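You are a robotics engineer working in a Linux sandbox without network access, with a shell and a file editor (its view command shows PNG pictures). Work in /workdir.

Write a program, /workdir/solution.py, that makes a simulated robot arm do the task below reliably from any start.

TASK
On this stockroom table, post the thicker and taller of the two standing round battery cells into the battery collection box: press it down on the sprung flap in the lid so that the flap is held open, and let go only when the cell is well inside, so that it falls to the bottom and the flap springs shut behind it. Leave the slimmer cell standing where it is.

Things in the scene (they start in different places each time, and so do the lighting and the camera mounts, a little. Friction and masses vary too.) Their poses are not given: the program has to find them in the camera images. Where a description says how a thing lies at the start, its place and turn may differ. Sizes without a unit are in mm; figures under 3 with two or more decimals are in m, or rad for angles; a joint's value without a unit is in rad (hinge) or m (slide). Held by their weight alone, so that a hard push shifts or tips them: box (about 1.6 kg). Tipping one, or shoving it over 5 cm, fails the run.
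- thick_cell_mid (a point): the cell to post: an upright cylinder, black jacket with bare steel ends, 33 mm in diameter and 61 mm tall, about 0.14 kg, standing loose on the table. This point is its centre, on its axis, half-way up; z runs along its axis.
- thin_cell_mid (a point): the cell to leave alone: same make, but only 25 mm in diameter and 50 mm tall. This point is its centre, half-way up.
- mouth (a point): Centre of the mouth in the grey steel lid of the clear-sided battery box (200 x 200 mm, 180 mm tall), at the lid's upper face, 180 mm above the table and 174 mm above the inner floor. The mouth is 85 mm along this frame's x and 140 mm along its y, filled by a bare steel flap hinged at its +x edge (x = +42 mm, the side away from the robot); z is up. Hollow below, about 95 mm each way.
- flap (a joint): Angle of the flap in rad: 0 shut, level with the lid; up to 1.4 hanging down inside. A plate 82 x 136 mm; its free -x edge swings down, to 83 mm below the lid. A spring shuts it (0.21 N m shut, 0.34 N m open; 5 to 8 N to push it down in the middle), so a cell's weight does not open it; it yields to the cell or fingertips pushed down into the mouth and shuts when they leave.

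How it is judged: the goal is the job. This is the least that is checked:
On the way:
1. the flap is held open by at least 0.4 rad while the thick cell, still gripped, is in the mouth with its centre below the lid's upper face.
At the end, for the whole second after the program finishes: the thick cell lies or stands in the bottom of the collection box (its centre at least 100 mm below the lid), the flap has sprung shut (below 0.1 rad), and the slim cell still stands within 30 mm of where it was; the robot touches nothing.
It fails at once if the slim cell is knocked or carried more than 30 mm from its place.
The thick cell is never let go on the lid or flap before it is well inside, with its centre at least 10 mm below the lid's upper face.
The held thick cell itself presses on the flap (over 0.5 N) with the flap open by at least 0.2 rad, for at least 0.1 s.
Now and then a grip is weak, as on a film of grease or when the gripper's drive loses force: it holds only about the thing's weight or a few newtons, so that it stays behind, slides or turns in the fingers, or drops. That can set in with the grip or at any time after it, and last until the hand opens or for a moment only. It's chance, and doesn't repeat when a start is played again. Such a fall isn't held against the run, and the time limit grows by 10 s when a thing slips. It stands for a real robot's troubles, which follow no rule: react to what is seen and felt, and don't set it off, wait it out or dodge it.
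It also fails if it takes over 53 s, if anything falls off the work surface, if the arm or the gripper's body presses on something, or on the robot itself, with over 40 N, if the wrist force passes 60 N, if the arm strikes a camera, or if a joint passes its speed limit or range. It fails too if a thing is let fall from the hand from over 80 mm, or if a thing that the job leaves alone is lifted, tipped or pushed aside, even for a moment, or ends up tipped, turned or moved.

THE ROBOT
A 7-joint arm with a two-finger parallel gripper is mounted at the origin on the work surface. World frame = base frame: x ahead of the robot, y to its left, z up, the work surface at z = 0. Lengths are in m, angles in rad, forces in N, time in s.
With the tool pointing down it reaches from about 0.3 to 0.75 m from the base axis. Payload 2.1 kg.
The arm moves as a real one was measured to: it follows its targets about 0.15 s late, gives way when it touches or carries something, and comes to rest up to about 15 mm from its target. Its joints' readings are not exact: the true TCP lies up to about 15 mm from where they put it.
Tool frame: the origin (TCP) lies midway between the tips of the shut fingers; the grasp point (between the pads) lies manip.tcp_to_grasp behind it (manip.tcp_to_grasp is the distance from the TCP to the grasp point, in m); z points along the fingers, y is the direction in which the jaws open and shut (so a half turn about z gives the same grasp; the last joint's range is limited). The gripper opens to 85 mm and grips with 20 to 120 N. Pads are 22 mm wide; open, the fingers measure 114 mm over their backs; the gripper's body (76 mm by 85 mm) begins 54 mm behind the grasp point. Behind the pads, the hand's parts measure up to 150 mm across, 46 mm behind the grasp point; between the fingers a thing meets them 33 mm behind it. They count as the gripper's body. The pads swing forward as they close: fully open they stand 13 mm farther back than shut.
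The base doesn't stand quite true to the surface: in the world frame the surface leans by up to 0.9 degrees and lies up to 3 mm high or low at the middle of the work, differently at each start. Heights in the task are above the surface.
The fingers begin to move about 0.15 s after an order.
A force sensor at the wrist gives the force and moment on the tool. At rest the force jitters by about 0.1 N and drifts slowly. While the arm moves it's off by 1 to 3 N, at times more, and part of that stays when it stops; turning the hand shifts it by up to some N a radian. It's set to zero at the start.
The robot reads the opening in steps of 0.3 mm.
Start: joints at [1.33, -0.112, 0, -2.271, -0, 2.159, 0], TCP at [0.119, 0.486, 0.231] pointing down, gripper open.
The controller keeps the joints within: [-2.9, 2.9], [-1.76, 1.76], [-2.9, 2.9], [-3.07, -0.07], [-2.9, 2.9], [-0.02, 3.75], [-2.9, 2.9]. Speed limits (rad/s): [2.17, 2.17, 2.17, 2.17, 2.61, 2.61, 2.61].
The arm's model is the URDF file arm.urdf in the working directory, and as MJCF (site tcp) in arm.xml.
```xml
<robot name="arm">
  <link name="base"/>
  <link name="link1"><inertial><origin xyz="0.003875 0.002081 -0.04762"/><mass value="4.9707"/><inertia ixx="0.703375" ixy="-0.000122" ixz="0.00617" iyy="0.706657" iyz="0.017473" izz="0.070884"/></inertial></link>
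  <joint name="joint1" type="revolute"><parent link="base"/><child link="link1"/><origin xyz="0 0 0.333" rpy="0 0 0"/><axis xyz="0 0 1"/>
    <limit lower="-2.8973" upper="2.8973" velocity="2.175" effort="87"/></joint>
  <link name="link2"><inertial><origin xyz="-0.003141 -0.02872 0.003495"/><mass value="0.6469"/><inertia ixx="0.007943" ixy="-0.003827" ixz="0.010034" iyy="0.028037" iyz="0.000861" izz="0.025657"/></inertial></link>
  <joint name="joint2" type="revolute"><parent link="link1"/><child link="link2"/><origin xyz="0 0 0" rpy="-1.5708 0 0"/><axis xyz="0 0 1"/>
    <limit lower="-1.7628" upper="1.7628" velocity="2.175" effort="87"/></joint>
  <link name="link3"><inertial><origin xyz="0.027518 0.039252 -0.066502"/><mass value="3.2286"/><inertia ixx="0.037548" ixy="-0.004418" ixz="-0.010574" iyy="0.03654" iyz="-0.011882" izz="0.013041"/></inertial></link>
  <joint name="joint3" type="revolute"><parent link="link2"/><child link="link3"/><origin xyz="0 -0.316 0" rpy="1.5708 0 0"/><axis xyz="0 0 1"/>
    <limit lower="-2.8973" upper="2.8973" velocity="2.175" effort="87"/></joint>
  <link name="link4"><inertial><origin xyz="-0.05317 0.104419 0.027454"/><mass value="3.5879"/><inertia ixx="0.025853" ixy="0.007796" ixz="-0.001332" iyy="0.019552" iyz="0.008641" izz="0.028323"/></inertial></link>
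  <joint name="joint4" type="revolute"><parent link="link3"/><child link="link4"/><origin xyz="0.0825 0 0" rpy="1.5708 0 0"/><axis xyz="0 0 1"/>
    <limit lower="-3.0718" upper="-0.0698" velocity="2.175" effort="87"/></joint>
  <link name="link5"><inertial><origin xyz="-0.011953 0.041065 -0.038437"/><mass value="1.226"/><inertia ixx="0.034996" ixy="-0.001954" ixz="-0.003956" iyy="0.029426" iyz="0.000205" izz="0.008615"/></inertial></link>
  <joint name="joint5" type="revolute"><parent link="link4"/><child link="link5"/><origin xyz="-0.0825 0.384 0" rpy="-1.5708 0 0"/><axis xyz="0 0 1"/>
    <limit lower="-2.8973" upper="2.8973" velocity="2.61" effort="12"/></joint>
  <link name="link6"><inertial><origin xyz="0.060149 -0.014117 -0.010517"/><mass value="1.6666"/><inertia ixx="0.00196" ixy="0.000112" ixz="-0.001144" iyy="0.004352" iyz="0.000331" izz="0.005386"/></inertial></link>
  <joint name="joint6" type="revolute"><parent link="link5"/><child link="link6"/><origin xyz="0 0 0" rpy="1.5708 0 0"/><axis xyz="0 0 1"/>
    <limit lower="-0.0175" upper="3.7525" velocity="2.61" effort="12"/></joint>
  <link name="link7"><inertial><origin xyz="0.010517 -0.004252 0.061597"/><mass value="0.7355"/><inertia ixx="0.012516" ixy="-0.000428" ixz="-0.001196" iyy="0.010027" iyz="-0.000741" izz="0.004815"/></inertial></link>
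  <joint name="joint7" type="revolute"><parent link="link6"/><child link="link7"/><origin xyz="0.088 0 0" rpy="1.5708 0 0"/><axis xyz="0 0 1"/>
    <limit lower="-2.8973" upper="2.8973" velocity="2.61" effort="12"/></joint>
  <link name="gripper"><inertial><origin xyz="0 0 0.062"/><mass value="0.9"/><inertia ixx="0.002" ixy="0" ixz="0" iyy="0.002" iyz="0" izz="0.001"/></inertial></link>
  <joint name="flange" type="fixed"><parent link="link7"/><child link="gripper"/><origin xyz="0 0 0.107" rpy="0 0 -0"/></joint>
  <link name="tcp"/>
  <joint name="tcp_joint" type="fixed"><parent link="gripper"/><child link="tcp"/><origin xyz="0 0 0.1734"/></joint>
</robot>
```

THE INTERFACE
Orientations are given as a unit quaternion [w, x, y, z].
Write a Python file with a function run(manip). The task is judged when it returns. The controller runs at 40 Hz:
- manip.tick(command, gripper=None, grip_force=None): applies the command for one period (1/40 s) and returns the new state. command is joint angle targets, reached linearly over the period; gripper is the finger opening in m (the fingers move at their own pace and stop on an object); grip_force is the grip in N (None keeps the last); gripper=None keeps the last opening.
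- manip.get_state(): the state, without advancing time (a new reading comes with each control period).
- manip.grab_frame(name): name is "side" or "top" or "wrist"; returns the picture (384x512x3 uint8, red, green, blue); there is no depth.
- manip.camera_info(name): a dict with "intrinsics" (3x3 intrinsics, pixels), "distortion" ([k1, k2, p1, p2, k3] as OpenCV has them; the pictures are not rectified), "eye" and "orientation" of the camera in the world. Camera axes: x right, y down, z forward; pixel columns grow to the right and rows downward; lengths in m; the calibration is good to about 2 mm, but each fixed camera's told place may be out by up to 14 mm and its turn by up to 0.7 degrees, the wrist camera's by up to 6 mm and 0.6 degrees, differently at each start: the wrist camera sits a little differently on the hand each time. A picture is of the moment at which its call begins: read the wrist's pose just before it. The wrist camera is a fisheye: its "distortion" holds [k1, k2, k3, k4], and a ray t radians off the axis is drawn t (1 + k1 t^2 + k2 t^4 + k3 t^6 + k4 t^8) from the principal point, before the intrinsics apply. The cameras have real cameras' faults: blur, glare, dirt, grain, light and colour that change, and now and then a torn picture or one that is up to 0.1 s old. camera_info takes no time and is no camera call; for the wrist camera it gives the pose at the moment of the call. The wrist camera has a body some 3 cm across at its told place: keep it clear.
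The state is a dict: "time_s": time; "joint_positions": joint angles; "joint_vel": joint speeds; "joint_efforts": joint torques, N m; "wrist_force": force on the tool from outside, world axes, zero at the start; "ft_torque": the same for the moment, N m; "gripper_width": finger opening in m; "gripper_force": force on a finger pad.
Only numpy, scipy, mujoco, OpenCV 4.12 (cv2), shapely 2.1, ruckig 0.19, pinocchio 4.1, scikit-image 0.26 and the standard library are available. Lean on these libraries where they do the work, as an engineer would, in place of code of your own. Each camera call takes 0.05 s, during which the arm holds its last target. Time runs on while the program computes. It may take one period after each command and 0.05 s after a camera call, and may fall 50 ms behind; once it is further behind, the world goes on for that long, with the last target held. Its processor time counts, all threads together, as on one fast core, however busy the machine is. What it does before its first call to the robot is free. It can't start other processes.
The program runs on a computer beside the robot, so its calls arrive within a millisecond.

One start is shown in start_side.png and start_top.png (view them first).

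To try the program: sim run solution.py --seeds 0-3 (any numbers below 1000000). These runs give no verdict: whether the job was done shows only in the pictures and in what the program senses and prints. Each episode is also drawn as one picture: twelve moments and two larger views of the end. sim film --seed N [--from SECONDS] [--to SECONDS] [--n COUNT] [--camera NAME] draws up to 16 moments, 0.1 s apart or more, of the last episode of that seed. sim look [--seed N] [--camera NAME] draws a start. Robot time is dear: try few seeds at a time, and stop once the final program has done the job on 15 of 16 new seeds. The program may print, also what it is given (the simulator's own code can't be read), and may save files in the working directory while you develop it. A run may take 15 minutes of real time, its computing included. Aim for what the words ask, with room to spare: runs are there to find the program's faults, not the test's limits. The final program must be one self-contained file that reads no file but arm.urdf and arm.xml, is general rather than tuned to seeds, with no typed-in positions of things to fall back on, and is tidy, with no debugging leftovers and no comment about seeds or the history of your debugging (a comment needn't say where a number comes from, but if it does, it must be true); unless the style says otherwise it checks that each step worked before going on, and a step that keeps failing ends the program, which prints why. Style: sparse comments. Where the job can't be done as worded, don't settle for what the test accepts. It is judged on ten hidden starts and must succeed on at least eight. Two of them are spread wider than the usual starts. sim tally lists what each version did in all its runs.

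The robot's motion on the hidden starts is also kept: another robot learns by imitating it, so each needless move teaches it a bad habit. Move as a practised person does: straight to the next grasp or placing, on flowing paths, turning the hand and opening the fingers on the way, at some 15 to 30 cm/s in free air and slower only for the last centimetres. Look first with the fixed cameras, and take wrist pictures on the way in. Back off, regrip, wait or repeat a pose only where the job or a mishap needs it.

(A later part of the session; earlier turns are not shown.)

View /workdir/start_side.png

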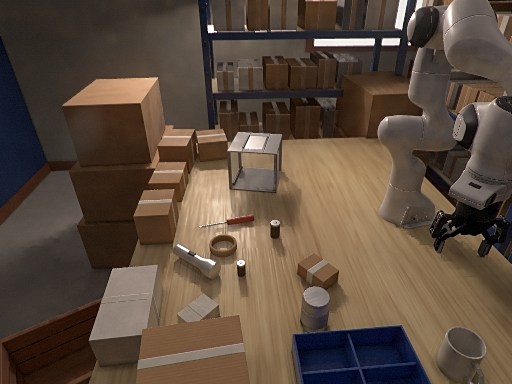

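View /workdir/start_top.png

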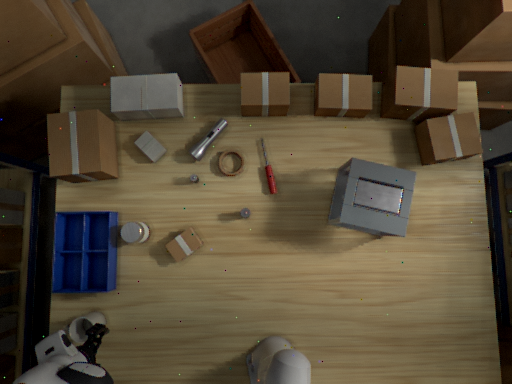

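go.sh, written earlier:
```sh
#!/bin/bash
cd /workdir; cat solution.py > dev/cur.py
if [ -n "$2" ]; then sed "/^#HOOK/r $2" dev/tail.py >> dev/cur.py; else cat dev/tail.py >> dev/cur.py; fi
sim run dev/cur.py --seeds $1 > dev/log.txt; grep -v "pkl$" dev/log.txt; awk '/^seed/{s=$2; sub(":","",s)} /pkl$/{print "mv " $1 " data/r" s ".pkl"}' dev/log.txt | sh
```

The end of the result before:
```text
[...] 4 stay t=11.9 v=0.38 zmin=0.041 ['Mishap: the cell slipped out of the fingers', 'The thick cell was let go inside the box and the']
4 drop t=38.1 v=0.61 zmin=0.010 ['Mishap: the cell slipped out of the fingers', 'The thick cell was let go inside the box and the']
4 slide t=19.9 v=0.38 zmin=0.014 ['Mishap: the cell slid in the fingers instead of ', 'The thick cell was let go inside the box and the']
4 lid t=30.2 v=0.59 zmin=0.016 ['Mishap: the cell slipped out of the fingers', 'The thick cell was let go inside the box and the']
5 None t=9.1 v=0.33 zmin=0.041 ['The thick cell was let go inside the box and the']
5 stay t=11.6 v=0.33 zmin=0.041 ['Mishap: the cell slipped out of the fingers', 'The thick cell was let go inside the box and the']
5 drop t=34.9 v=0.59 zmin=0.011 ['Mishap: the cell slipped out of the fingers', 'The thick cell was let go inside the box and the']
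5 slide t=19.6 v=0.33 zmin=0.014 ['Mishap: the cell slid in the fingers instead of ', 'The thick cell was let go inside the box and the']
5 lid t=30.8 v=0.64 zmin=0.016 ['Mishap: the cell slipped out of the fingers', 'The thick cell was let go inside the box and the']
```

```bash
cd /workdir && sed -i 's/^cd \/workdir; cat solution.py/cd \/workdir; cat dev\/solution_log.py/' dev/go.sh && dev/go.sh 20 dev/h_drop.py
```

```text
seed 20: ran (59.57 s, 0.24 s of it while the program computed)
  peaks (forces smoothed over 0.04 s; joint_speed as a share of its limit): {'wrist_N': 11.38, 'joint_speed': 0.55}
  printed:
    0.54 rank [2.15 1.55 1.5 ]
    0.54 [Lead(foot=array([0.43, 0.05, 0.  ]), spot=array([0.43, 0.04, 0.06]), heading=None), Lead(foot=array([0.54, 0.3 , 0.  ]), spot=array([0.53, 0.29, 0.06]), heading=None), Lead(foot=array([0.47, 0.58, 0.  ]), spot=array([0.47, 0.6 , 0.06]), heading=None), Lead(foot=array([0.43, 0.05, 0.  ]), spot=array([0.43, 0.04, 0.06]), heading=None)] [ 0.63 -0.14  0.18  0.09]
    2.69 cell [438.69  55.24  61.64] 0.86 0.91
    2.94 cell [439.16  51.72  63.97] 0.96 1.0
    3.19 cell [437.96  53.15  64.39] 0.96 1.0
    3.44 cell [439.17  53.64  60.14] 0.96 1.0
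    3.79 top [439.16  53.15  65.97]
    4.19 grasp [437.1   52.17  43.5 ] 0.030987999999999998 63.623199462890625
    4.99 EMULATED WEAK GRIP
    Mishap: the grip went slack
    9.22 fallen [(array([0.52, 0.05, 0.06]), np.float32(1.1255752)), (array([0.33, 0.66, 0.06]), np.float32(0.44928244)), (array([0.38, 0.66, 0.06]), np.float32(0.43342572))]
    9.42 fallen [(array([0.52, 0.05, 0.06]), np.float32(1.2191007)), (array([0.33, 0.66, 0.06]), np.float32(0.4265846)), (array([0.33, 0.58, 0.06]), np.float32(0.36473182))]
    12.67 cell [524.66  49.09  47.48] 0.62 0.69
    12.89 cell [522.23  48.76  66.6 ] 0.63 0.59
    13.12 cell [520.11  48.84  65.16] 0.62 0.53
    13.37 cell [522.32  48.79  57.73] 0.6 0.59
    13.62 cell [523.46  48.69  52.34] 0.61 0.68
    13.87 cell [522.11  48.75  55.89] 0.63 0.67
    14.12 cell [516.48  52.59  69.98] 0.56 0.5
    14.37 cell [517.02  53.8   62.57] 0.51 0.44
    14.82 cell [513.18  58.    68.66] 0.46 0.36
    15.07 cell [513.41  56.32  62.49] 0.48 0.38
    Mishap: the thick cell is not where it was expected
    19.22 fallen [(array([0.52, 0.05, 0.06]), np.float32(1.0362983)), (array([0.47, 0.57, 0.06]), np.float32(0.23262797)), (array([0.46, 0.64, 0.06]), np.float32(0.20170973))]
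    19.42 fallen [(array([0.52, 0.05, 0.06]), np.float32(1.1028066)), (array([0.33, 0.66, 0.06]), np.float32(0.4961491)), (array([0.38, 0.66, 0.06]), np.float32(0.4301621))]
    22.67 cell [523.92  49.2   53.13] 0.62 0.67
    22.92 cell [521.41  49.57  66.51] 0.63 0.56
    23.17 cell [520.76  47.8   64.69] 0.62 0.59
    23.42 cell [524.53  48.35  48.31] 0.6 0.72
    23.67 cell [521.75  49.27  54.77] 0.62 0.59
    23.92 cell [517.83  52.04  68.11] 0.56 0.45
    24.17 cell [520.85  48.97  57.89] 0.52 0.57
    24.42 cell [517.57  54.21  63.13] 0.54 0.53
    24.67 cell [518.43  53.29  64.12] 0.54 0.56
    Mishap: the thick cell is not where it was expected
    28.34 fallen [(array([0.52, 0.05, 0.06]), np.float32(1.1118169)), (array([0.33, 0.66, 0.06]), np.float32(0.4700098)), (array([0.37, 0.66, 0.06]), np.float32(0.42988747))]
    28.54 fallen [(array([0.52, 0.05, 0.06]), np.float32(1.2136788)), (array([0.39, 0.66, 0.06]), np.float32(0.08314205)), (array([0.32, 0.58, 0.06]), np.float32(0.08295039))]
    31.79 cell [525.69  48.15  46.21] 0.64 0.64
    31.79 lying [543.15  51.42  21.47] 0.35 0.89
    34.24 lying [538.15  46.42  21.47] 0.44 0.91
    34.47 lying [535.65  48.92  21.47] 0.44 0.9
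    34.69 lying [535.65  48.92  21.47] 0.44 0.91
    36.27 grasp [532.37  46.92  17.63] 0.030734 59.61758494377136
    45.47 cell [ 424.16 -159.21   62.09] 0.97 1.0
    45.69 cell [ 423.13 -159.78   63.27] 0.97 1.0
    45.92 cell [ 420.03 -161.36   64.11] 0.88 1.0
    46.17 cell [ 421.04 -159.34   66.94] 0.93 1.0
    46.42 cell [ 422.91 -156.88   61.75] 0.95 1.0
    46.69 top [ 421.04 -159.34   66.11]
    47.09 grasp [ 419.06 -159.74   44.2 ] 0.030987999999999998 65.28736352920532
    Mishap: the grip went slack
    51.34 cell [ 423.74 -156.     58.43] 0.89 1.0
    51.57 cell [ 425.13 -156.45   62.37] 0.97 1.0
    51.79 cell [ 424.85 -156.37   62.73] 0.97 1.0
    52.04 cell [ 424.67 -155.54   61.15] 0.96 1.0
    52.34 top [ 424.85 -156.37   64.37]
    52.74 grasp [ 423.66 -155.33   42.77] 0.030987999999999998 67.27469086647034
    54.44 lid [ 635.11 -140.74  190.57   19.35    0.06   -7.33] 0.94 0.97
    54.67 lid [ 644.13 -140.63  190.75    7.22    0.32  -11.79] 0.98 0.96
    54.92 lid [ 640.01 -140.1   190.05    5.05    1.28   -6.63] 0.98 0.92
    55.17 lid [ 639.87 -139.89  190.05    6.39    0.88  -10.16] 0.97 0.89
    55.42 lid [ 639.97 -139.8   190.51    6.6     1.37  -13.48] 0.97 0.93
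    55.97 flap 0.52 0.74
    55.97 pressed 17 17
    56.17 flap 0.8 0.58
    56.17 pressed 36 38
    56.74 release [ -3.83  -1.33 -64.07] [-2.71 -0.6  -0.75]
    58.14 lid [ 650.05 -139.2   190.71   26.59   -0.08   -3.15] 0.95 0.93
    58.14 BOX MOVED [10.09  0.42  0.66]
    58.14 flap 0.2 0.11
    The thick cell was let go inside the box and the flap has shut.
    mount [ 1.25 -2.62 -3.02  1.63 -2.71 -2.86  1.37 -2.6  -3.54]
seed 20 drawn, picture: /workdir/pics/film_47_20.png
1 run
```

```bash
cd /workdir && python dev/show.py 20 46.6 52 2 | cut -c1-175; python dev/show.py 20 12.5 15.2 0
```

View /workdir/pics/m_f.png

View /workdir/pics/film_47_20.png

```text
46.64 [ 420.8 -161.8   53.9] v 48 err [-0.3 -2.4  0.3] tilt [-0.5  0.1] trim [-1.4 -2.1  1.4] F [ 1.2 -0.   0.1] M [-7.9  1.1  0.6] w66.0 0
46.69 [ 420.8 -161.8   51.4] v 50 err [-0.3 -2.5  0.5] tilt [-0.4  0.1] trim [-1.4 -1.8  1.4] F [ 0.4 -0.9 -0.4] M [-8.5  3.2  0.8] w66.0 0
46.74 [ 420.5 -161.7   48.9] v 48 err [-0.5 -2.3 -0.1] tilt [-0.4  0.1] trim [-1.4 -1.4  1.3] F [ 0.7 -0.3 -0.5] M [-7.1  2.7  1.5] w66.0 0
46.79 [ 420.1 -161.5   46.6] v 43 err [-0.9 -2.2 -0.7] tilt [-0.4  0.1] trim [-1.3 -1.1  1.4] F [ 0.8  0.3 -0.1] M [-8.5  1.2  0.8] w66.0 0
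46.84 [ 419.3 -161.2   44.8] v 33 err [-1.8 -1.8 -1.5] tilt [-0.5  0.1] trim [-1.1 -0.7  1.5] F [ 0.8 -0.5 -0.7] M [-9.   1.   1.7] w66.0 0
46.89 [ 418.5 -160.8   44. ] v 13 err [-2.5 -1.5 -2.1] tilt [-0.6  0.1] trim [-0.8 -0.5  1.8] F [ 0.7 -0.4 -0.7] M [-7.8  4.   1.4] w60.2 0
46.94 [ 418.4 -160.6   43.9] v  4 err [-2.6 -1.2 -2.2] tilt [-0.7  0.2] trim [-0.4 -0.3  2.1] F [0.6 0.  0. ] M [-9.8 -0.9  1. ] w52.8 0
46.99 [ 418.5 -160.3   43.9] v  6 err [-2.5 -1.  -2.2] tilt [-0.7  0.2] trim [-0.  -0.1  2.4] F [ 0.6 -0.3  0.4] M [-6.7  5.8  0.9] w45.5 0
47.04 [ 418.6 -160.    43.9] v  7 err [-2.4 -0.6 -2.2] tilt [-0.7  0.2] trim [0.3 0.  2.8] F [ 0.8 -0.2  0.5] M [-9.5  0.3  1.4] w37.8 0
47.09 [ 419.1 -159.7   44.2] v 30 err [-2.  -0.4 -1.9] tilt [-0.6  0.1] trim [0.7 0.1 3.1] F [-3.2 -0.1 13.1] M [ 21.1 124.6   1.9] w31.0 65
47.14 [ 419.9 -159.8   45.5] v 14 err [-1.1 -0.5 -0.7] tilt [-0.5  0.1] trim [1.  0.2 3.3] F [ 0.3 -0.5 -0.6] M [-7.5 -0.9  0.5] w30.2 89
47.19 [ 420.1 -159.6   45.6] v  5 err [-0.9 -0.3 -0.5] tilt [-0.4  0.1] trim [1.1 0.2 3.4] F [ 0.8 -0.4 -1.3] M [-8.3 -0.3  0.4] w30.2 89
47.24 [ 420.  -159.4   45.5] v  5 err [-1.  -0.  -0.6] tilt [-0.5  0.1] trim [1.3 0.3 3.5] F [-1.6  1.2  4.9] M [34.4 55.  -1.3] w30.2 91
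47.29 [ 420.2 -159.3   45.9] v  7 err [-0.8  0.1 -0.4] tilt [-0.4  0.1] trim [1.4 0.3 3.5] F [ 0.6 -0.5 -1.1] M [-8.1  2.   1.1] w30.2 89
47.34 [ 420.3 -159.2   46.2] v 10 err [-0.8  0.2 -1.1] tilt [-0.4  0. ] trim [1.5 0.3 3.6] F [ 1.  -0.5 -1.6] M [-7.4  1.7  1.2] w32.0 29
47.39 [ 420.3 -159.1   47.1] v 27 err [-0.8  0.2 -3. ] tilt [-0.3  0. ] trim [1.6 0.2 3.7] F [ 0.4 -0.1 -2.3] M [-6.3  6.1  1.7] w32.0 26
47.44 [ 420.7 -159.3   49.1] v 57 err [-0.4  0.1 -5.9] tilt [-0.1 -0.1] trim [1.7 0.2 3.8] F [ 0.1 -0.5 -3.1] M [-9.4  2.3  0.4] w32.0 25
47.49 [ 420.9 -159.3   52.9] v 97 err [-0.3  0.  -9.3] tilt [-0.1 -0.1] trim [1.8 0.2 4. ] F [ 0.8 -0.5 -3.6] M [-11.6  -1.    0.1] w32.0 25
47.54 [ 420.8 -159.1   59. ] v148 err [ -0.5   0.2 -12.7] tilt [-0.1 -0.1] trim [1.8 0.2 4.2] F [ 0.8 -0.5 -3.5] M [-10.4   4.2   0.2] w32.0 25
47.59 [ 420.8 -158.8   67.9] v206 err [ -0.9   0.4 -15.5] tilt [-0.2 -0.1] trim [1.8 0.1 4.4] F [ 0.9 -1.  -3.6] M [-9.7  8.3  0.6] w32.0 25
47.64 [ 421.4 -158.6   79.7] v264 err [ -0.9   0.6 -17. ] tilt [-0.2 -0. ] trim [1.8 0.  4.7] F [-1.5  1.  -3.2] M [-8.6 10.7  0.9] w32.0 25
47.69 [ 422.8 -158.5   94.1] v310 err [ -0.3   0.6 -16.4] tilt [-0.2 -0.1] trim [ 1.7 -0.1  4.9] F [ 0.2  1.  -0.9] M [-7.9  6.8  1.2] w32.0 25
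47.74 [ 424.8 -158.5  110.3] v338 err [  0.6   0.4 -14.2] tilt [-0.  -0.1] trim [ 1.5 -0.2  5.2] F [ 1.3 -1.5 -0.3] M [-6.7  3.5  1.3] w32.0 25
47.79 [ 426.9 -158.6  127.4] v345 err [  1.3   0.2 -11. ] tilt [ 0.2 -0.2] trim [ 1.1 -0.3  5.5] F [ 2.2  0.2 -1.1] M [-7.   1.9  0.9] w32.0 25
47.84 [ 428.8 -158.7  144.4] v332 err [ 1.6 -0.1 -7.5] tilt [ 0.4 -0.3] trim [ 0.7 -0.3  5.8] F [ 0.6  1.5 -0.4] M [-6.1  1.9  1.8] w32.0 25
47.89 [ 430.6 -158.8  160.3] v301 err [ 1.5 -0.4 -3.8] tilt [ 0.6 -0.4] trim [ 0.4 -0.3  6. ] F [-0.   0.8  0.8] M [-6.   2.2  2.9] w32.0 25
47.94 [ 431.9 -158.8  174.1] v253 err [ 1.1 -0.7 -0. ] tilt [ 0.9 -0.5] trim [ 0.1 -0.2  6.2] F [ 1.  -1.6  1. ] M [-6.   2.5  0.5] w32.0 25
47.99 [ 432.9 -158.8  185.4] v195 err [ 0.5 -0.9  3.3] tilt [ 1.1 -0.6] trim [-0.  -0.1  6.1] F [0.4 0.6 0.2] M [-4.2  3.8  0.6] w32.0 25
48.04 [ 433.3 -158.8  193.6] v132 err [-0.2 -1.1  5.9] tilt [ 1.2 -0.6] trim [-0.   0.   5.7] F [0.8 0.1 0.4] M [-3.   4.5 -0.1] w32.0 25
48.09 [ 433.5 -158.9  198.6] v 70 err [-0.8 -1.2  7.5] tilt [ 1.3 -0.7] trim [0.  0.2 4.8] F [0.9 0.6 0.2] M [-6.6  7.4  0.6] w32.0 25
48.14 [ 433.8 -159.   200.6] v 12 err [-0.9 -1.4  8. ] tilt [ 1.3 -0.7] trim [0.2 0.4 3.7] F [0.7 0.1 0.4] M [-5.  12.  -1.1] w32.0 25
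48.19 [ 433.6 -158.9  200.1] v 30 err [-1.2 -1.3  7.1] tilt [ 1.2 -0.7] trim [0.3 0.6 2.5] F [ 1.4 -0.  -0.5] M [-13.8  -9.1   1.3] w32.0 25
48.24 [ 432.5 -158.5  198.1] v 61 err [-2.2 -0.9  5.1] tilt [ 1.  -0.6] trim [0.5 0.8 1.5] F [ 1.4 -1.1 -0.9] M [-8.6 -2.2  1.2] w32.0 25
48.29 [ 430.1 -158.   195.2] v 91 err [-3.5 -0.3  2.2] tilt [ 0.6 -0.4] trim [0.8 0.9 0.8] F [ 1.6 -0.4 -1.1] M [-2.5 -4.   0.8] w32.0 25
48.34 [ 426.2 -157.7  191.5] v116 err [-4.7  0.4 -1.1] tilt [ 0.2 -0.3] trim [1.3 0.9 0.5] F [ 1.5 -0.3 -0.6] M [-1.  -0.4  1.3] w32.0 25
48.39 [ 422.  -158.   187.5] v107 err [-4.4  0.7 -3.3] tilt [-0.2 -0.1] trim [1.8 0.8 0.4] F [-0.7  0.3 -0.5] M [ 2.4 26.9  1.8] w32.0 25
48.44 [ 419.9 -159.1  183.3] v 96 err [-2.2  0.1 -1.9] tilt [-0.3 -0.1] trim [2.3 0.7 0.5] F [-1.3 -0.8 -0.6] M [-9.9 25.3  1.7] w32.0 25
48.49 [ 420.3 -160.2  178. ] v129 err [-0.7 -0.9  2.2] tilt [-0.  -0.2] trim [2.6 0.7 0.5] F [-0.8 -0.1  1.6] M [-12.8  16.5   2.5] w32.0 25
48.54 [ 421.9 -160.8  170.5] v180 err [ 0.9 -1.5  6.3] tilt [ 0.3 -0.3] trim [2.6 0.9 0.4] F [1.1 1.  1.6] M [-0.9  2.7  1.4] w32.0 25
48.59 [ 423.4 -161.2  160.3] v231 err [ 2.4 -1.9  9. ] tilt [ 0.5 -0.3] trim [2.4 1.1 0.3] F [ 1.8 -0.7  1.7] M [-12.1   4.    1.6] w32.0 25
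48.64 [ 424.2 -161.4  147.7] v271 err [ 3.1 -2.1  9.9] tilt [ 0.6 -0.3] trim [2.1 1.4 0.1] F [ 0.6 -1.  -0.7] M [-12.6   3.    0.5] w32.0 25
48.69 [ 424.2 -161.3  133.5] v290 err [ 3.1 -2.   8.8] tilt [ 0.5 -0.2] trim [ 1.6  1.7 -0.1] F [ 2.8 -0.6  0.2] M [-5.5  0.9  1.2] w32.0 25
48.74 [ 423.4 -161.   118.9] v286 err [ 2.4 -1.6  6. ] tilt [ 0.2 -0.1] trim [ 1.1  2.  -0.3] F [ 1.7 -1.6 -2. ] M [-8.2  2.9  1.9] w32.0 25
48.79 [ 422.3 -160.5  105.2] v258 err [ 1.3 -1.2  2.2] tilt [-0.1  0. ] trim [ 0.8  2.2 -0.6] F [ 0.7 -1.  -2.7] M [-12.3   5.8   1.9] w32.0 25
48.84 [ 421.1 -160.    93.5] v212 err [ 0.1 -0.7 -2.1] tilt [-0.5  0.2] trim [ 0.7  2.4 -0.6] F [ 0.2  0.2 -3.7] M [-10.2   6.1   1.3] w32.0 25
48.89 [ 420.2 -159.7   84.2] v158 err [-0.8 -0.3 -6. ] tilt [-0.9  0.3] trim [ 0.7  2.5 -0.3] F [ 0.2  1.2 -2.8] M [-8.3 -0.3  2.1] w32.0 25
48.94 [ 419.7 -159.5   77.7] v103 err [-1.3 -0.1 -9.1] tilt [-1.1  0.4] trim [0.8 2.5 0.5] F [-0.4 -0.7 -2.7] M [-9.9  2.7  1.7] w32.0 25
48.99 [ 419.7 -159.4   73.8] v 55 err [ -1.4  -0.1 -10.7] tilt [-1.1  0.4] trim [1.  2.5 1.6] F [-0.1 -0.7 -2.7] M [-11.6   4.5   1.6] w32.0 25
49.04 [ 420.2 -159.6   72.1] v 24 err [ -0.9  -0.3 -10.3] tilt [-1.   0.4] trim [1.2 2.5 2.7] F [-0.1 -0.1 -1.8] M [-8.2  3.7  0.4] w32.0 25
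49.09 [ 421.2 -160.    71.8] v 24 err [ 0.2 -0.7 -7.8] tilt [-0.8  0.3] trim [1.3 2.6 3.7] F [ 0.   0.3 -2.2] M [-7.9  2.6  0.8] w32.0 25
49.14 [ 422.3 -160.4   72. ] v 20 err [ 1.3 -1.1 -3.9] tilt [-0.6  0.2] trim [1.3 2.7 4.4] F [ 0.8 -0.7 -1.1] M [-11.9  -3.1   0.6] w32.0 25
49.19 [ 423.  -160.6   71.9] v 10 err [ 1.9 -1.3 -0.4] tilt [-0.4  0.2] trim [1.  2.9 4.7] F [ 1.2 -0.1 -1. ] M [-10.6  -3.2  -0.3] w32.0 25
49.24 [ 422.8 -160.6   71.1] v 24 err [ 1.8 -1.2  1.7] tilt [-0.3  0.1] trim [0.7 3.1 4.7] F [ 1.  -0.1 -0.9] M [-9.5 -1.5  1.7] w32.0 25
49.29 [ 422.2 -160.3   69.7] v 36 err [ 1.2 -1.   2.3] tilt [-0.2  0.1] trim [0.5 3.3 4.4] F [ 1.1 -0.1 -1.3] M [-9.3  2.9  1.5] w32.0 25
49.34 [ 421.4 -160.1   67.9] v 43 err [ 0.4 -0.7  2.3] tilt [-0.1  0.1] trim [0.3 3.4 4.1] F [ 0.3  0.3 -1. ] M [-8.7  4.4  1.8] w32.0 25
49.39 [ 420.7 -159.8   65.7] v 48 err [-0.3 -0.5  2.5] tilt [-0.1  0.1] trim [0.3 3.5 3.8] F [ 1.   0.1 -1.3] M [-8.5  4.1  1.5] w32.0 25
49.44 [ 420.1 -159.5   63.4] v 48 err [-1.  -0.2  2.1] tilt [-0.1  0. ] trim [0.4 3.6 3.5] F [ 0.4 -0.1 -0.9] M [-5.9  6.2  1.9] w32.0 25
49.49 [ 419.7 -159.4   61. ] v 47 err [-1.4 -0.1  1.5] tilt [-0.  0.] trim [0.5 3.6 3.3] F [ 0.1 -0.3 -0.6] M [-7.1  7.   1.7] w32.0 25
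49.54 [ 419.6 -159.4   58.7] v 45 err [-1.5 -0.   1.1] tilt [-0.  0.] trim [0.8 3.6 3.1] F [ 0.7 -0.1 -0.9] M [-8.3  6.6  1.2] w32.0 25
49.59 [ 419.7 -159.4   56.4] v 45 err [-1.4 -0.   0.8] tilt [0. 0.] trim [1.  3.6 3. ] F [ 0.9 -1.  -0.8] M [-7.5  5.7  1.4] w32.0 25
49.64 [ 419.8 -159.4   54.2] v 45 err [-1.2 -0.1  0.6] tilt [0.1 0. ] trim [1.2 3.6 2.9] F [ 0.8 -0.  -1.5] M [-8.3  4.2  1.6] w32.0 25
49.69 [ 420.  -159.4   51.9] v 44 err [-1.1 -0.1  0.3] tilt [ 0.1 -0. ] trim [1.3 3.6 2.8] F [ 0.9 -0.7 -1.2] M [-7.7  4.4  0.2] w32.0 25
49.74 [ 420.1 -159.4   49.7] v 44 err [-1.  -0.   0.1] tilt [ 0.1 -0. ] trim [1.5 3.6 2.8] F [ 0.5  0.4 -0.9] M [-8.   2.9  0.7] w32.0 25
49.79 [ 420.1 -159.3   47.5] v 43 err [-0.9  0.  -0.1] tilt [ 0.1 -0. ] trim [1.7 3.6 2.8] F [ 0.9  0.  -0.6] M [-8.5  4.2  1.4] w32.0 25
49.84 [ 420.2 -159.2   45.4] v 40 err [-0.9  0.1 -0.2] tilt [ 0.1 -0. ] trim [1.8 3.6 2.8] F [ 0.8  0.5 -0.8] M [-7.1  6.2  1.7] w32.0 25
49.89 [ 420.3 -159.    43.7] v 23 err [-0.7  0.3  0.1] tilt [ 0.1 -0. ] trim [1.9 3.6 2.8] F [0.3 0.5 2.6] M [13.9 23.3  0.3] w32.0 25
49.94 [ 421.2 -158.9   43.7] v 19 err [0.2 0.4 2.1] tilt [ 0.3 -0.1] trim [2.  3.5 2.7] F [ 1.3 -0.3  0.6] M [-6.8 -1.4  0.5] w30.5 89
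49.99 [ 421.6 -158.8   43.5] v  2 err [0.5 0.5 3.9] tilt [ 0.3 -0.1] trim [1.9 3.5 2.4] F [-2.3  1.4  9.7] M [26.  85.1  0.5] w30.5 90
50.04 [ 421.6 -158.8   43.5] v  0 err [0.5 0.6 5.9] tilt [ 0.3 -0.1] trim [1.9 3.4 1.7] F [-1.8  0.6  8.5] M [10.  65.6  1.5] w30.5 90
50.09 [ 421.6 -158.8   43.5] v  0 err [0.5 0.5 6.9] tilt [ 0.3 -0.1] trim [1.8 3.3 0.8] F [-1.4  0.5  8.4] M [ 8.7 63.2  1.6] w30.5 90
50.14 [ 421.6 -158.8   43.5] v  0 err [0.6 0.5 6.5] tilt [ 0.3 -0.1] trim [ 1.7  3.2 -0.1] F [-1.3  0.6  8.1] M [ 5.6 60.1  2.4] w30.5 90
50.19 [ 421.6 -158.8   43.5] v  0 err [0.6 0.4 4.8] tilt [ 0.3 -0.1] trim [ 1.6  3.2 -0.9] F [-1.2  0.2  6.9] M [-3.4 50.8  1.5] w30.5 90
50.24 [ 421.6 -158.8   43.6] v  0 err [0.8 0.3 2.4] tilt [ 0.3 -0.1] trim [ 1.5  3.1 -1.4] F [-0.5  0.   4.9] M [-12.8  38.2   0.6] w30.5 90
50.29 [ 421.6 -158.8   43.6] v  0 err [0.9 0.2 0.1] tilt [ 0.3 -0.1] trim [ 1.4  3.1 -1.7] F [-0.5  0.   4.5] M [-12.3  36.2   1.1] w30.5 90
50.34 [ 421.6 -158.8   43.6] v  0 err [ 1.   0.1 -1.4] tilt [ 0.3 -0.1] trim [ 1.2  3.  -1.6] F [-0.6 -0.2  4.5] M [-11.9  36.7   0.8] w30.5 90
50.39 [ 421.6 -158.8   43.6] v  0 err [ 1.   0.1 -1.7] tilt [ 0.3 -0.1] trim [ 1.1  3.  -1.4] F [-0.5 -0.   4.5] M [-13.4  36.5   0.5] w30.5 90
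50.44 [ 421.5 -158.8   43.5] v  6 err [ 0.9  0.1 -1.8] tilt [ 0.3 -0.1] trim [ 0.9  3.  -1.1] F [ 0.1 -0.2 -1.4] M [-3.5 14.1  2.7] w32.8 6
50.49 [ 421.3 -158.7   43.2] v  6 err [ 0.7  0.2 -2.1] tilt [ 0.3 -0.1] trim [ 0.8  3.  -0.8] F [ 0.3 -0.1 -0.2] M [-5.1  8.7 -0.1] w39.9 0
50.54 [ 421.2 -158.7   43. ] v  2 err [ 0.6  0.3 -2.3] tilt [ 0.2 -0.1] trim [ 0.7  2.9 -0.5] F [ 0.4 -0.2 -0.3] M [-4.6  7.5  1. ] w47.2 0
50.59 [ 421.1 -158.6   42.9] v  0 err [ 0.6  0.3 -2.4] tilt [ 0.2 -0.1] trim [ 0.6  2.9 -0.2] F [ 0.7  0.1 -0.1] M [-3.4  6.7  1.6] w54.9 0
50.64 [ 421.1 -158.6   42.9] v  0 err [ 0.6  0.3 -2.4] tilt [ 0.2 -0.1] trim [0.6 2.8 0.2] F [ 0.8 -0.1 -0.1] M [-6.5  6.7  1.1] w62.0 0
50.69 [ 421.2 -158.6   42.9] v  0 err [ 0.6  0.3 -2.4] tilt [ 0.2 -0.1] trim [0.5 2.8 0.6] F [ 0.6 -0.   0.1] M [-6.6  4.9  1.4] w65.8 0
50.74 [ 421.1 -158.6   42.9] v  0 err [ 0.5  0.3 -2.4] tilt [ 0.2 -0.1] trim [0.4 2.8 0.9] F [ 0.7  0.  -0. ] M [-4.9  4.9  1.2] w66.0 0
50.79 [ 421.1 -158.6   42.9] v  0 err [ 0.5  0.3 -2.4] tilt [ 0.2 -0.1] trim [0.3 2.7 1.3] F [ 0.6  0.1 -0. ] M [-5.5  6.9  1.1] w66.0 0
50.84 [ 421.1 -158.6   42.9] v  8 err [ 0.5  0.3 -2.4] tilt [ 0.2 -0.1] trim [0.2 2.7 1.6] F [ 1.  -0.3  0. ] M [-8.5  0.6  0.5] w66.0 0
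50.89 [ 420.2 -158.3   42.8] v 23 err [-0.4  0.6 -3. ] tilt [0.1 0. ] trim [0.2 2.6 1.9] F [ 0.6 -0.1  0.1] M [-7.7  3.1  0.9] w66.0 0
50.94 [ 419.  -157.8   43.3] v 33 err [-1.6  1.1 -4.3] tilt [-0.2  0.1] trim [0.3 2.5 2.2] F [ 0.3  0.4 -0.4] M [-8.   4.8  0.9] w66.0 0
50.99 [ 417.8 -157.4   44.9] v 54 err [-2.8  1.6 -6.6] tilt [-0.5  0.2] trim [0.6 2.3 2.4] F [ 0.3  0.2 -1.4] M [-6.9  5.7  1.7] w66.0 0
51.04 [ 416.9 -157.    48.3] v 91 err [-3.7  1.9 -9.2] tilt [-0.7  0.3] trim [1.  2.1 2.7] F [ 0.8  0.  -0.2] M [-6.1  6.9  1.7] w66.0 0
51.09 [ 416.9 -157.    54. ] v137 err [ -3.7   1.9 -11.4] tilt [-0.9  0.4] trim [1.6 1.8 3. ] F [ 1.   0.8 -1. ] M [-5.9  7.9  1.7] w66.0 0
51.14 [ 417.8 -157.3   62. ] v180 err [ -2.8   1.6 -12.3] tilt [-0.9  0.4] trim [2.1 1.5 3.4] F [ 2.3  2.7 -1.6] M [-6.9  5.4  1.7] w66.0 0
51.19 [ 419.4 -157.9   71.7] v208 err [ -1.2   1.  -11.6] tilt [-0.8  0.4] trim [2.5 1.3 3.9] F [ 1.3  0.9 -0.4] M [-7.5  3.6  0.5] w66.0 0
51.24 [ 421.4 -158.7   82.2] v214 err [ 0.8  0.3 -9.3] tilt [-0.6  0.3] trim [2.6 1.2 4.6] F [ 2.6 -0.6  0.8] M [-8.6  0.3  1.2] w66.0 0
51.29 [ 423.1 -159.3   92.4] v192 err [ 2.5 -0.4 -5.6] tilt [-0.3  0.2] trim [2.4 1.2 5.3] F [ 2.8 -0.1  1.6] M [-7.5 -1.4  0.1] w66.0 0
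51.39 [ 424.9 -160.   107.6] v107 err [ 4.3 -1.1  3.2] tilt [ 0.3 -0.1] trim [1.9 1.3 5.6] F [ 1.  -0.2  1.9] M [-7.   4.4  2. ] w66.0 0
51.44 [ 425.3 -160.1  111.7] v 54 err [ 4.7 -1.2  6.8] tilt [ 0.5 -0.2] trim [1.2 1.4 5. ] F [ 1.  -0.5  1.9] M [-3.5  8.6  1.9] w66.0 0
51.49 [ 425.6 -160.2  113.1] v  8 err [ 4.9 -1.4  8.2] tilt [ 0.7 -0.2] trim [0.5 1.6 3.9] F [ 0.4 -0.4  1.3] M [-8.7  9.3  2. ] w66.0 0
51.59 [ 425.2 -158.   110.6] v 59 err [ 2.9 -0.6  6.1] tilt [ 0.4 -0.1] trim [-0.3  1.8  2.7] F [ 2.  -0.5  0.9] M [-4.6  7.7  1. ] w66.0 0
51.64 [ 424.8 -156.4  107.6] v 72 err [ 1.5 -0.1  4.9] tilt [ 0.2 -0. ] trim [-0.7  1.8  2.1] F [ 1.1 -0.5  0.3] M [-3.4  6.9  0.4] w66.0 0
51.69 [ 424.6 -155.4  104. ] v 76 err [0.9 0.7 5.5] tilt [0.1 0. ] trim [-0.9  1.8  1.5] F [ 0.3 -0.1  0.5] M [3.8 5.7 2.6] w66.0 0
51.74 [ 424.6 -155.3  100.1] v 82 err [0.7 0.9 3.8] tilt [0. 0.] trim [-1.   1.7  1. ] F [ 0.1 -0.5 -0. ] M [-10.8  10.3   0.7] w66.0 0
51.84 [ 425.3 -155.6   91.1] v 99 err [0.3 0.9 1.9] tilt [0. 0.] trim [-1.1  1.6  0.7] F [ 1.4  0.6 -0.1] M [-4.7  1.8 -0.2] w66.0 0
51.89 [ 425.3 -155.6   86.1] v102 err [0.2 0.9 4.3] tilt [0. 0.] trim [-1.2  1.5  0.6] F [ 0.7 -0.9  0.7] M [-6.3  5.4  2.3] w66.0 0
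51.94 [ 425.3 -155.6   80.8] v108 err [0.2 0.8 2.7] tilt [0. 0.] trim [-1.2  1.4  0.4] F [ 1.2 -0.2  0.3] M [-9.3  4.7  1.5] w66.0 0
51.99 [ 425.1 -155.5   75.2] v111 err [0.2 0.9 1.8] tilt [0. 0.] trim [-1.2  1.2  0.1] F [ 0.2 -0.1  0. ] M [-5.6  4.3  0.9] w66.0 0
```

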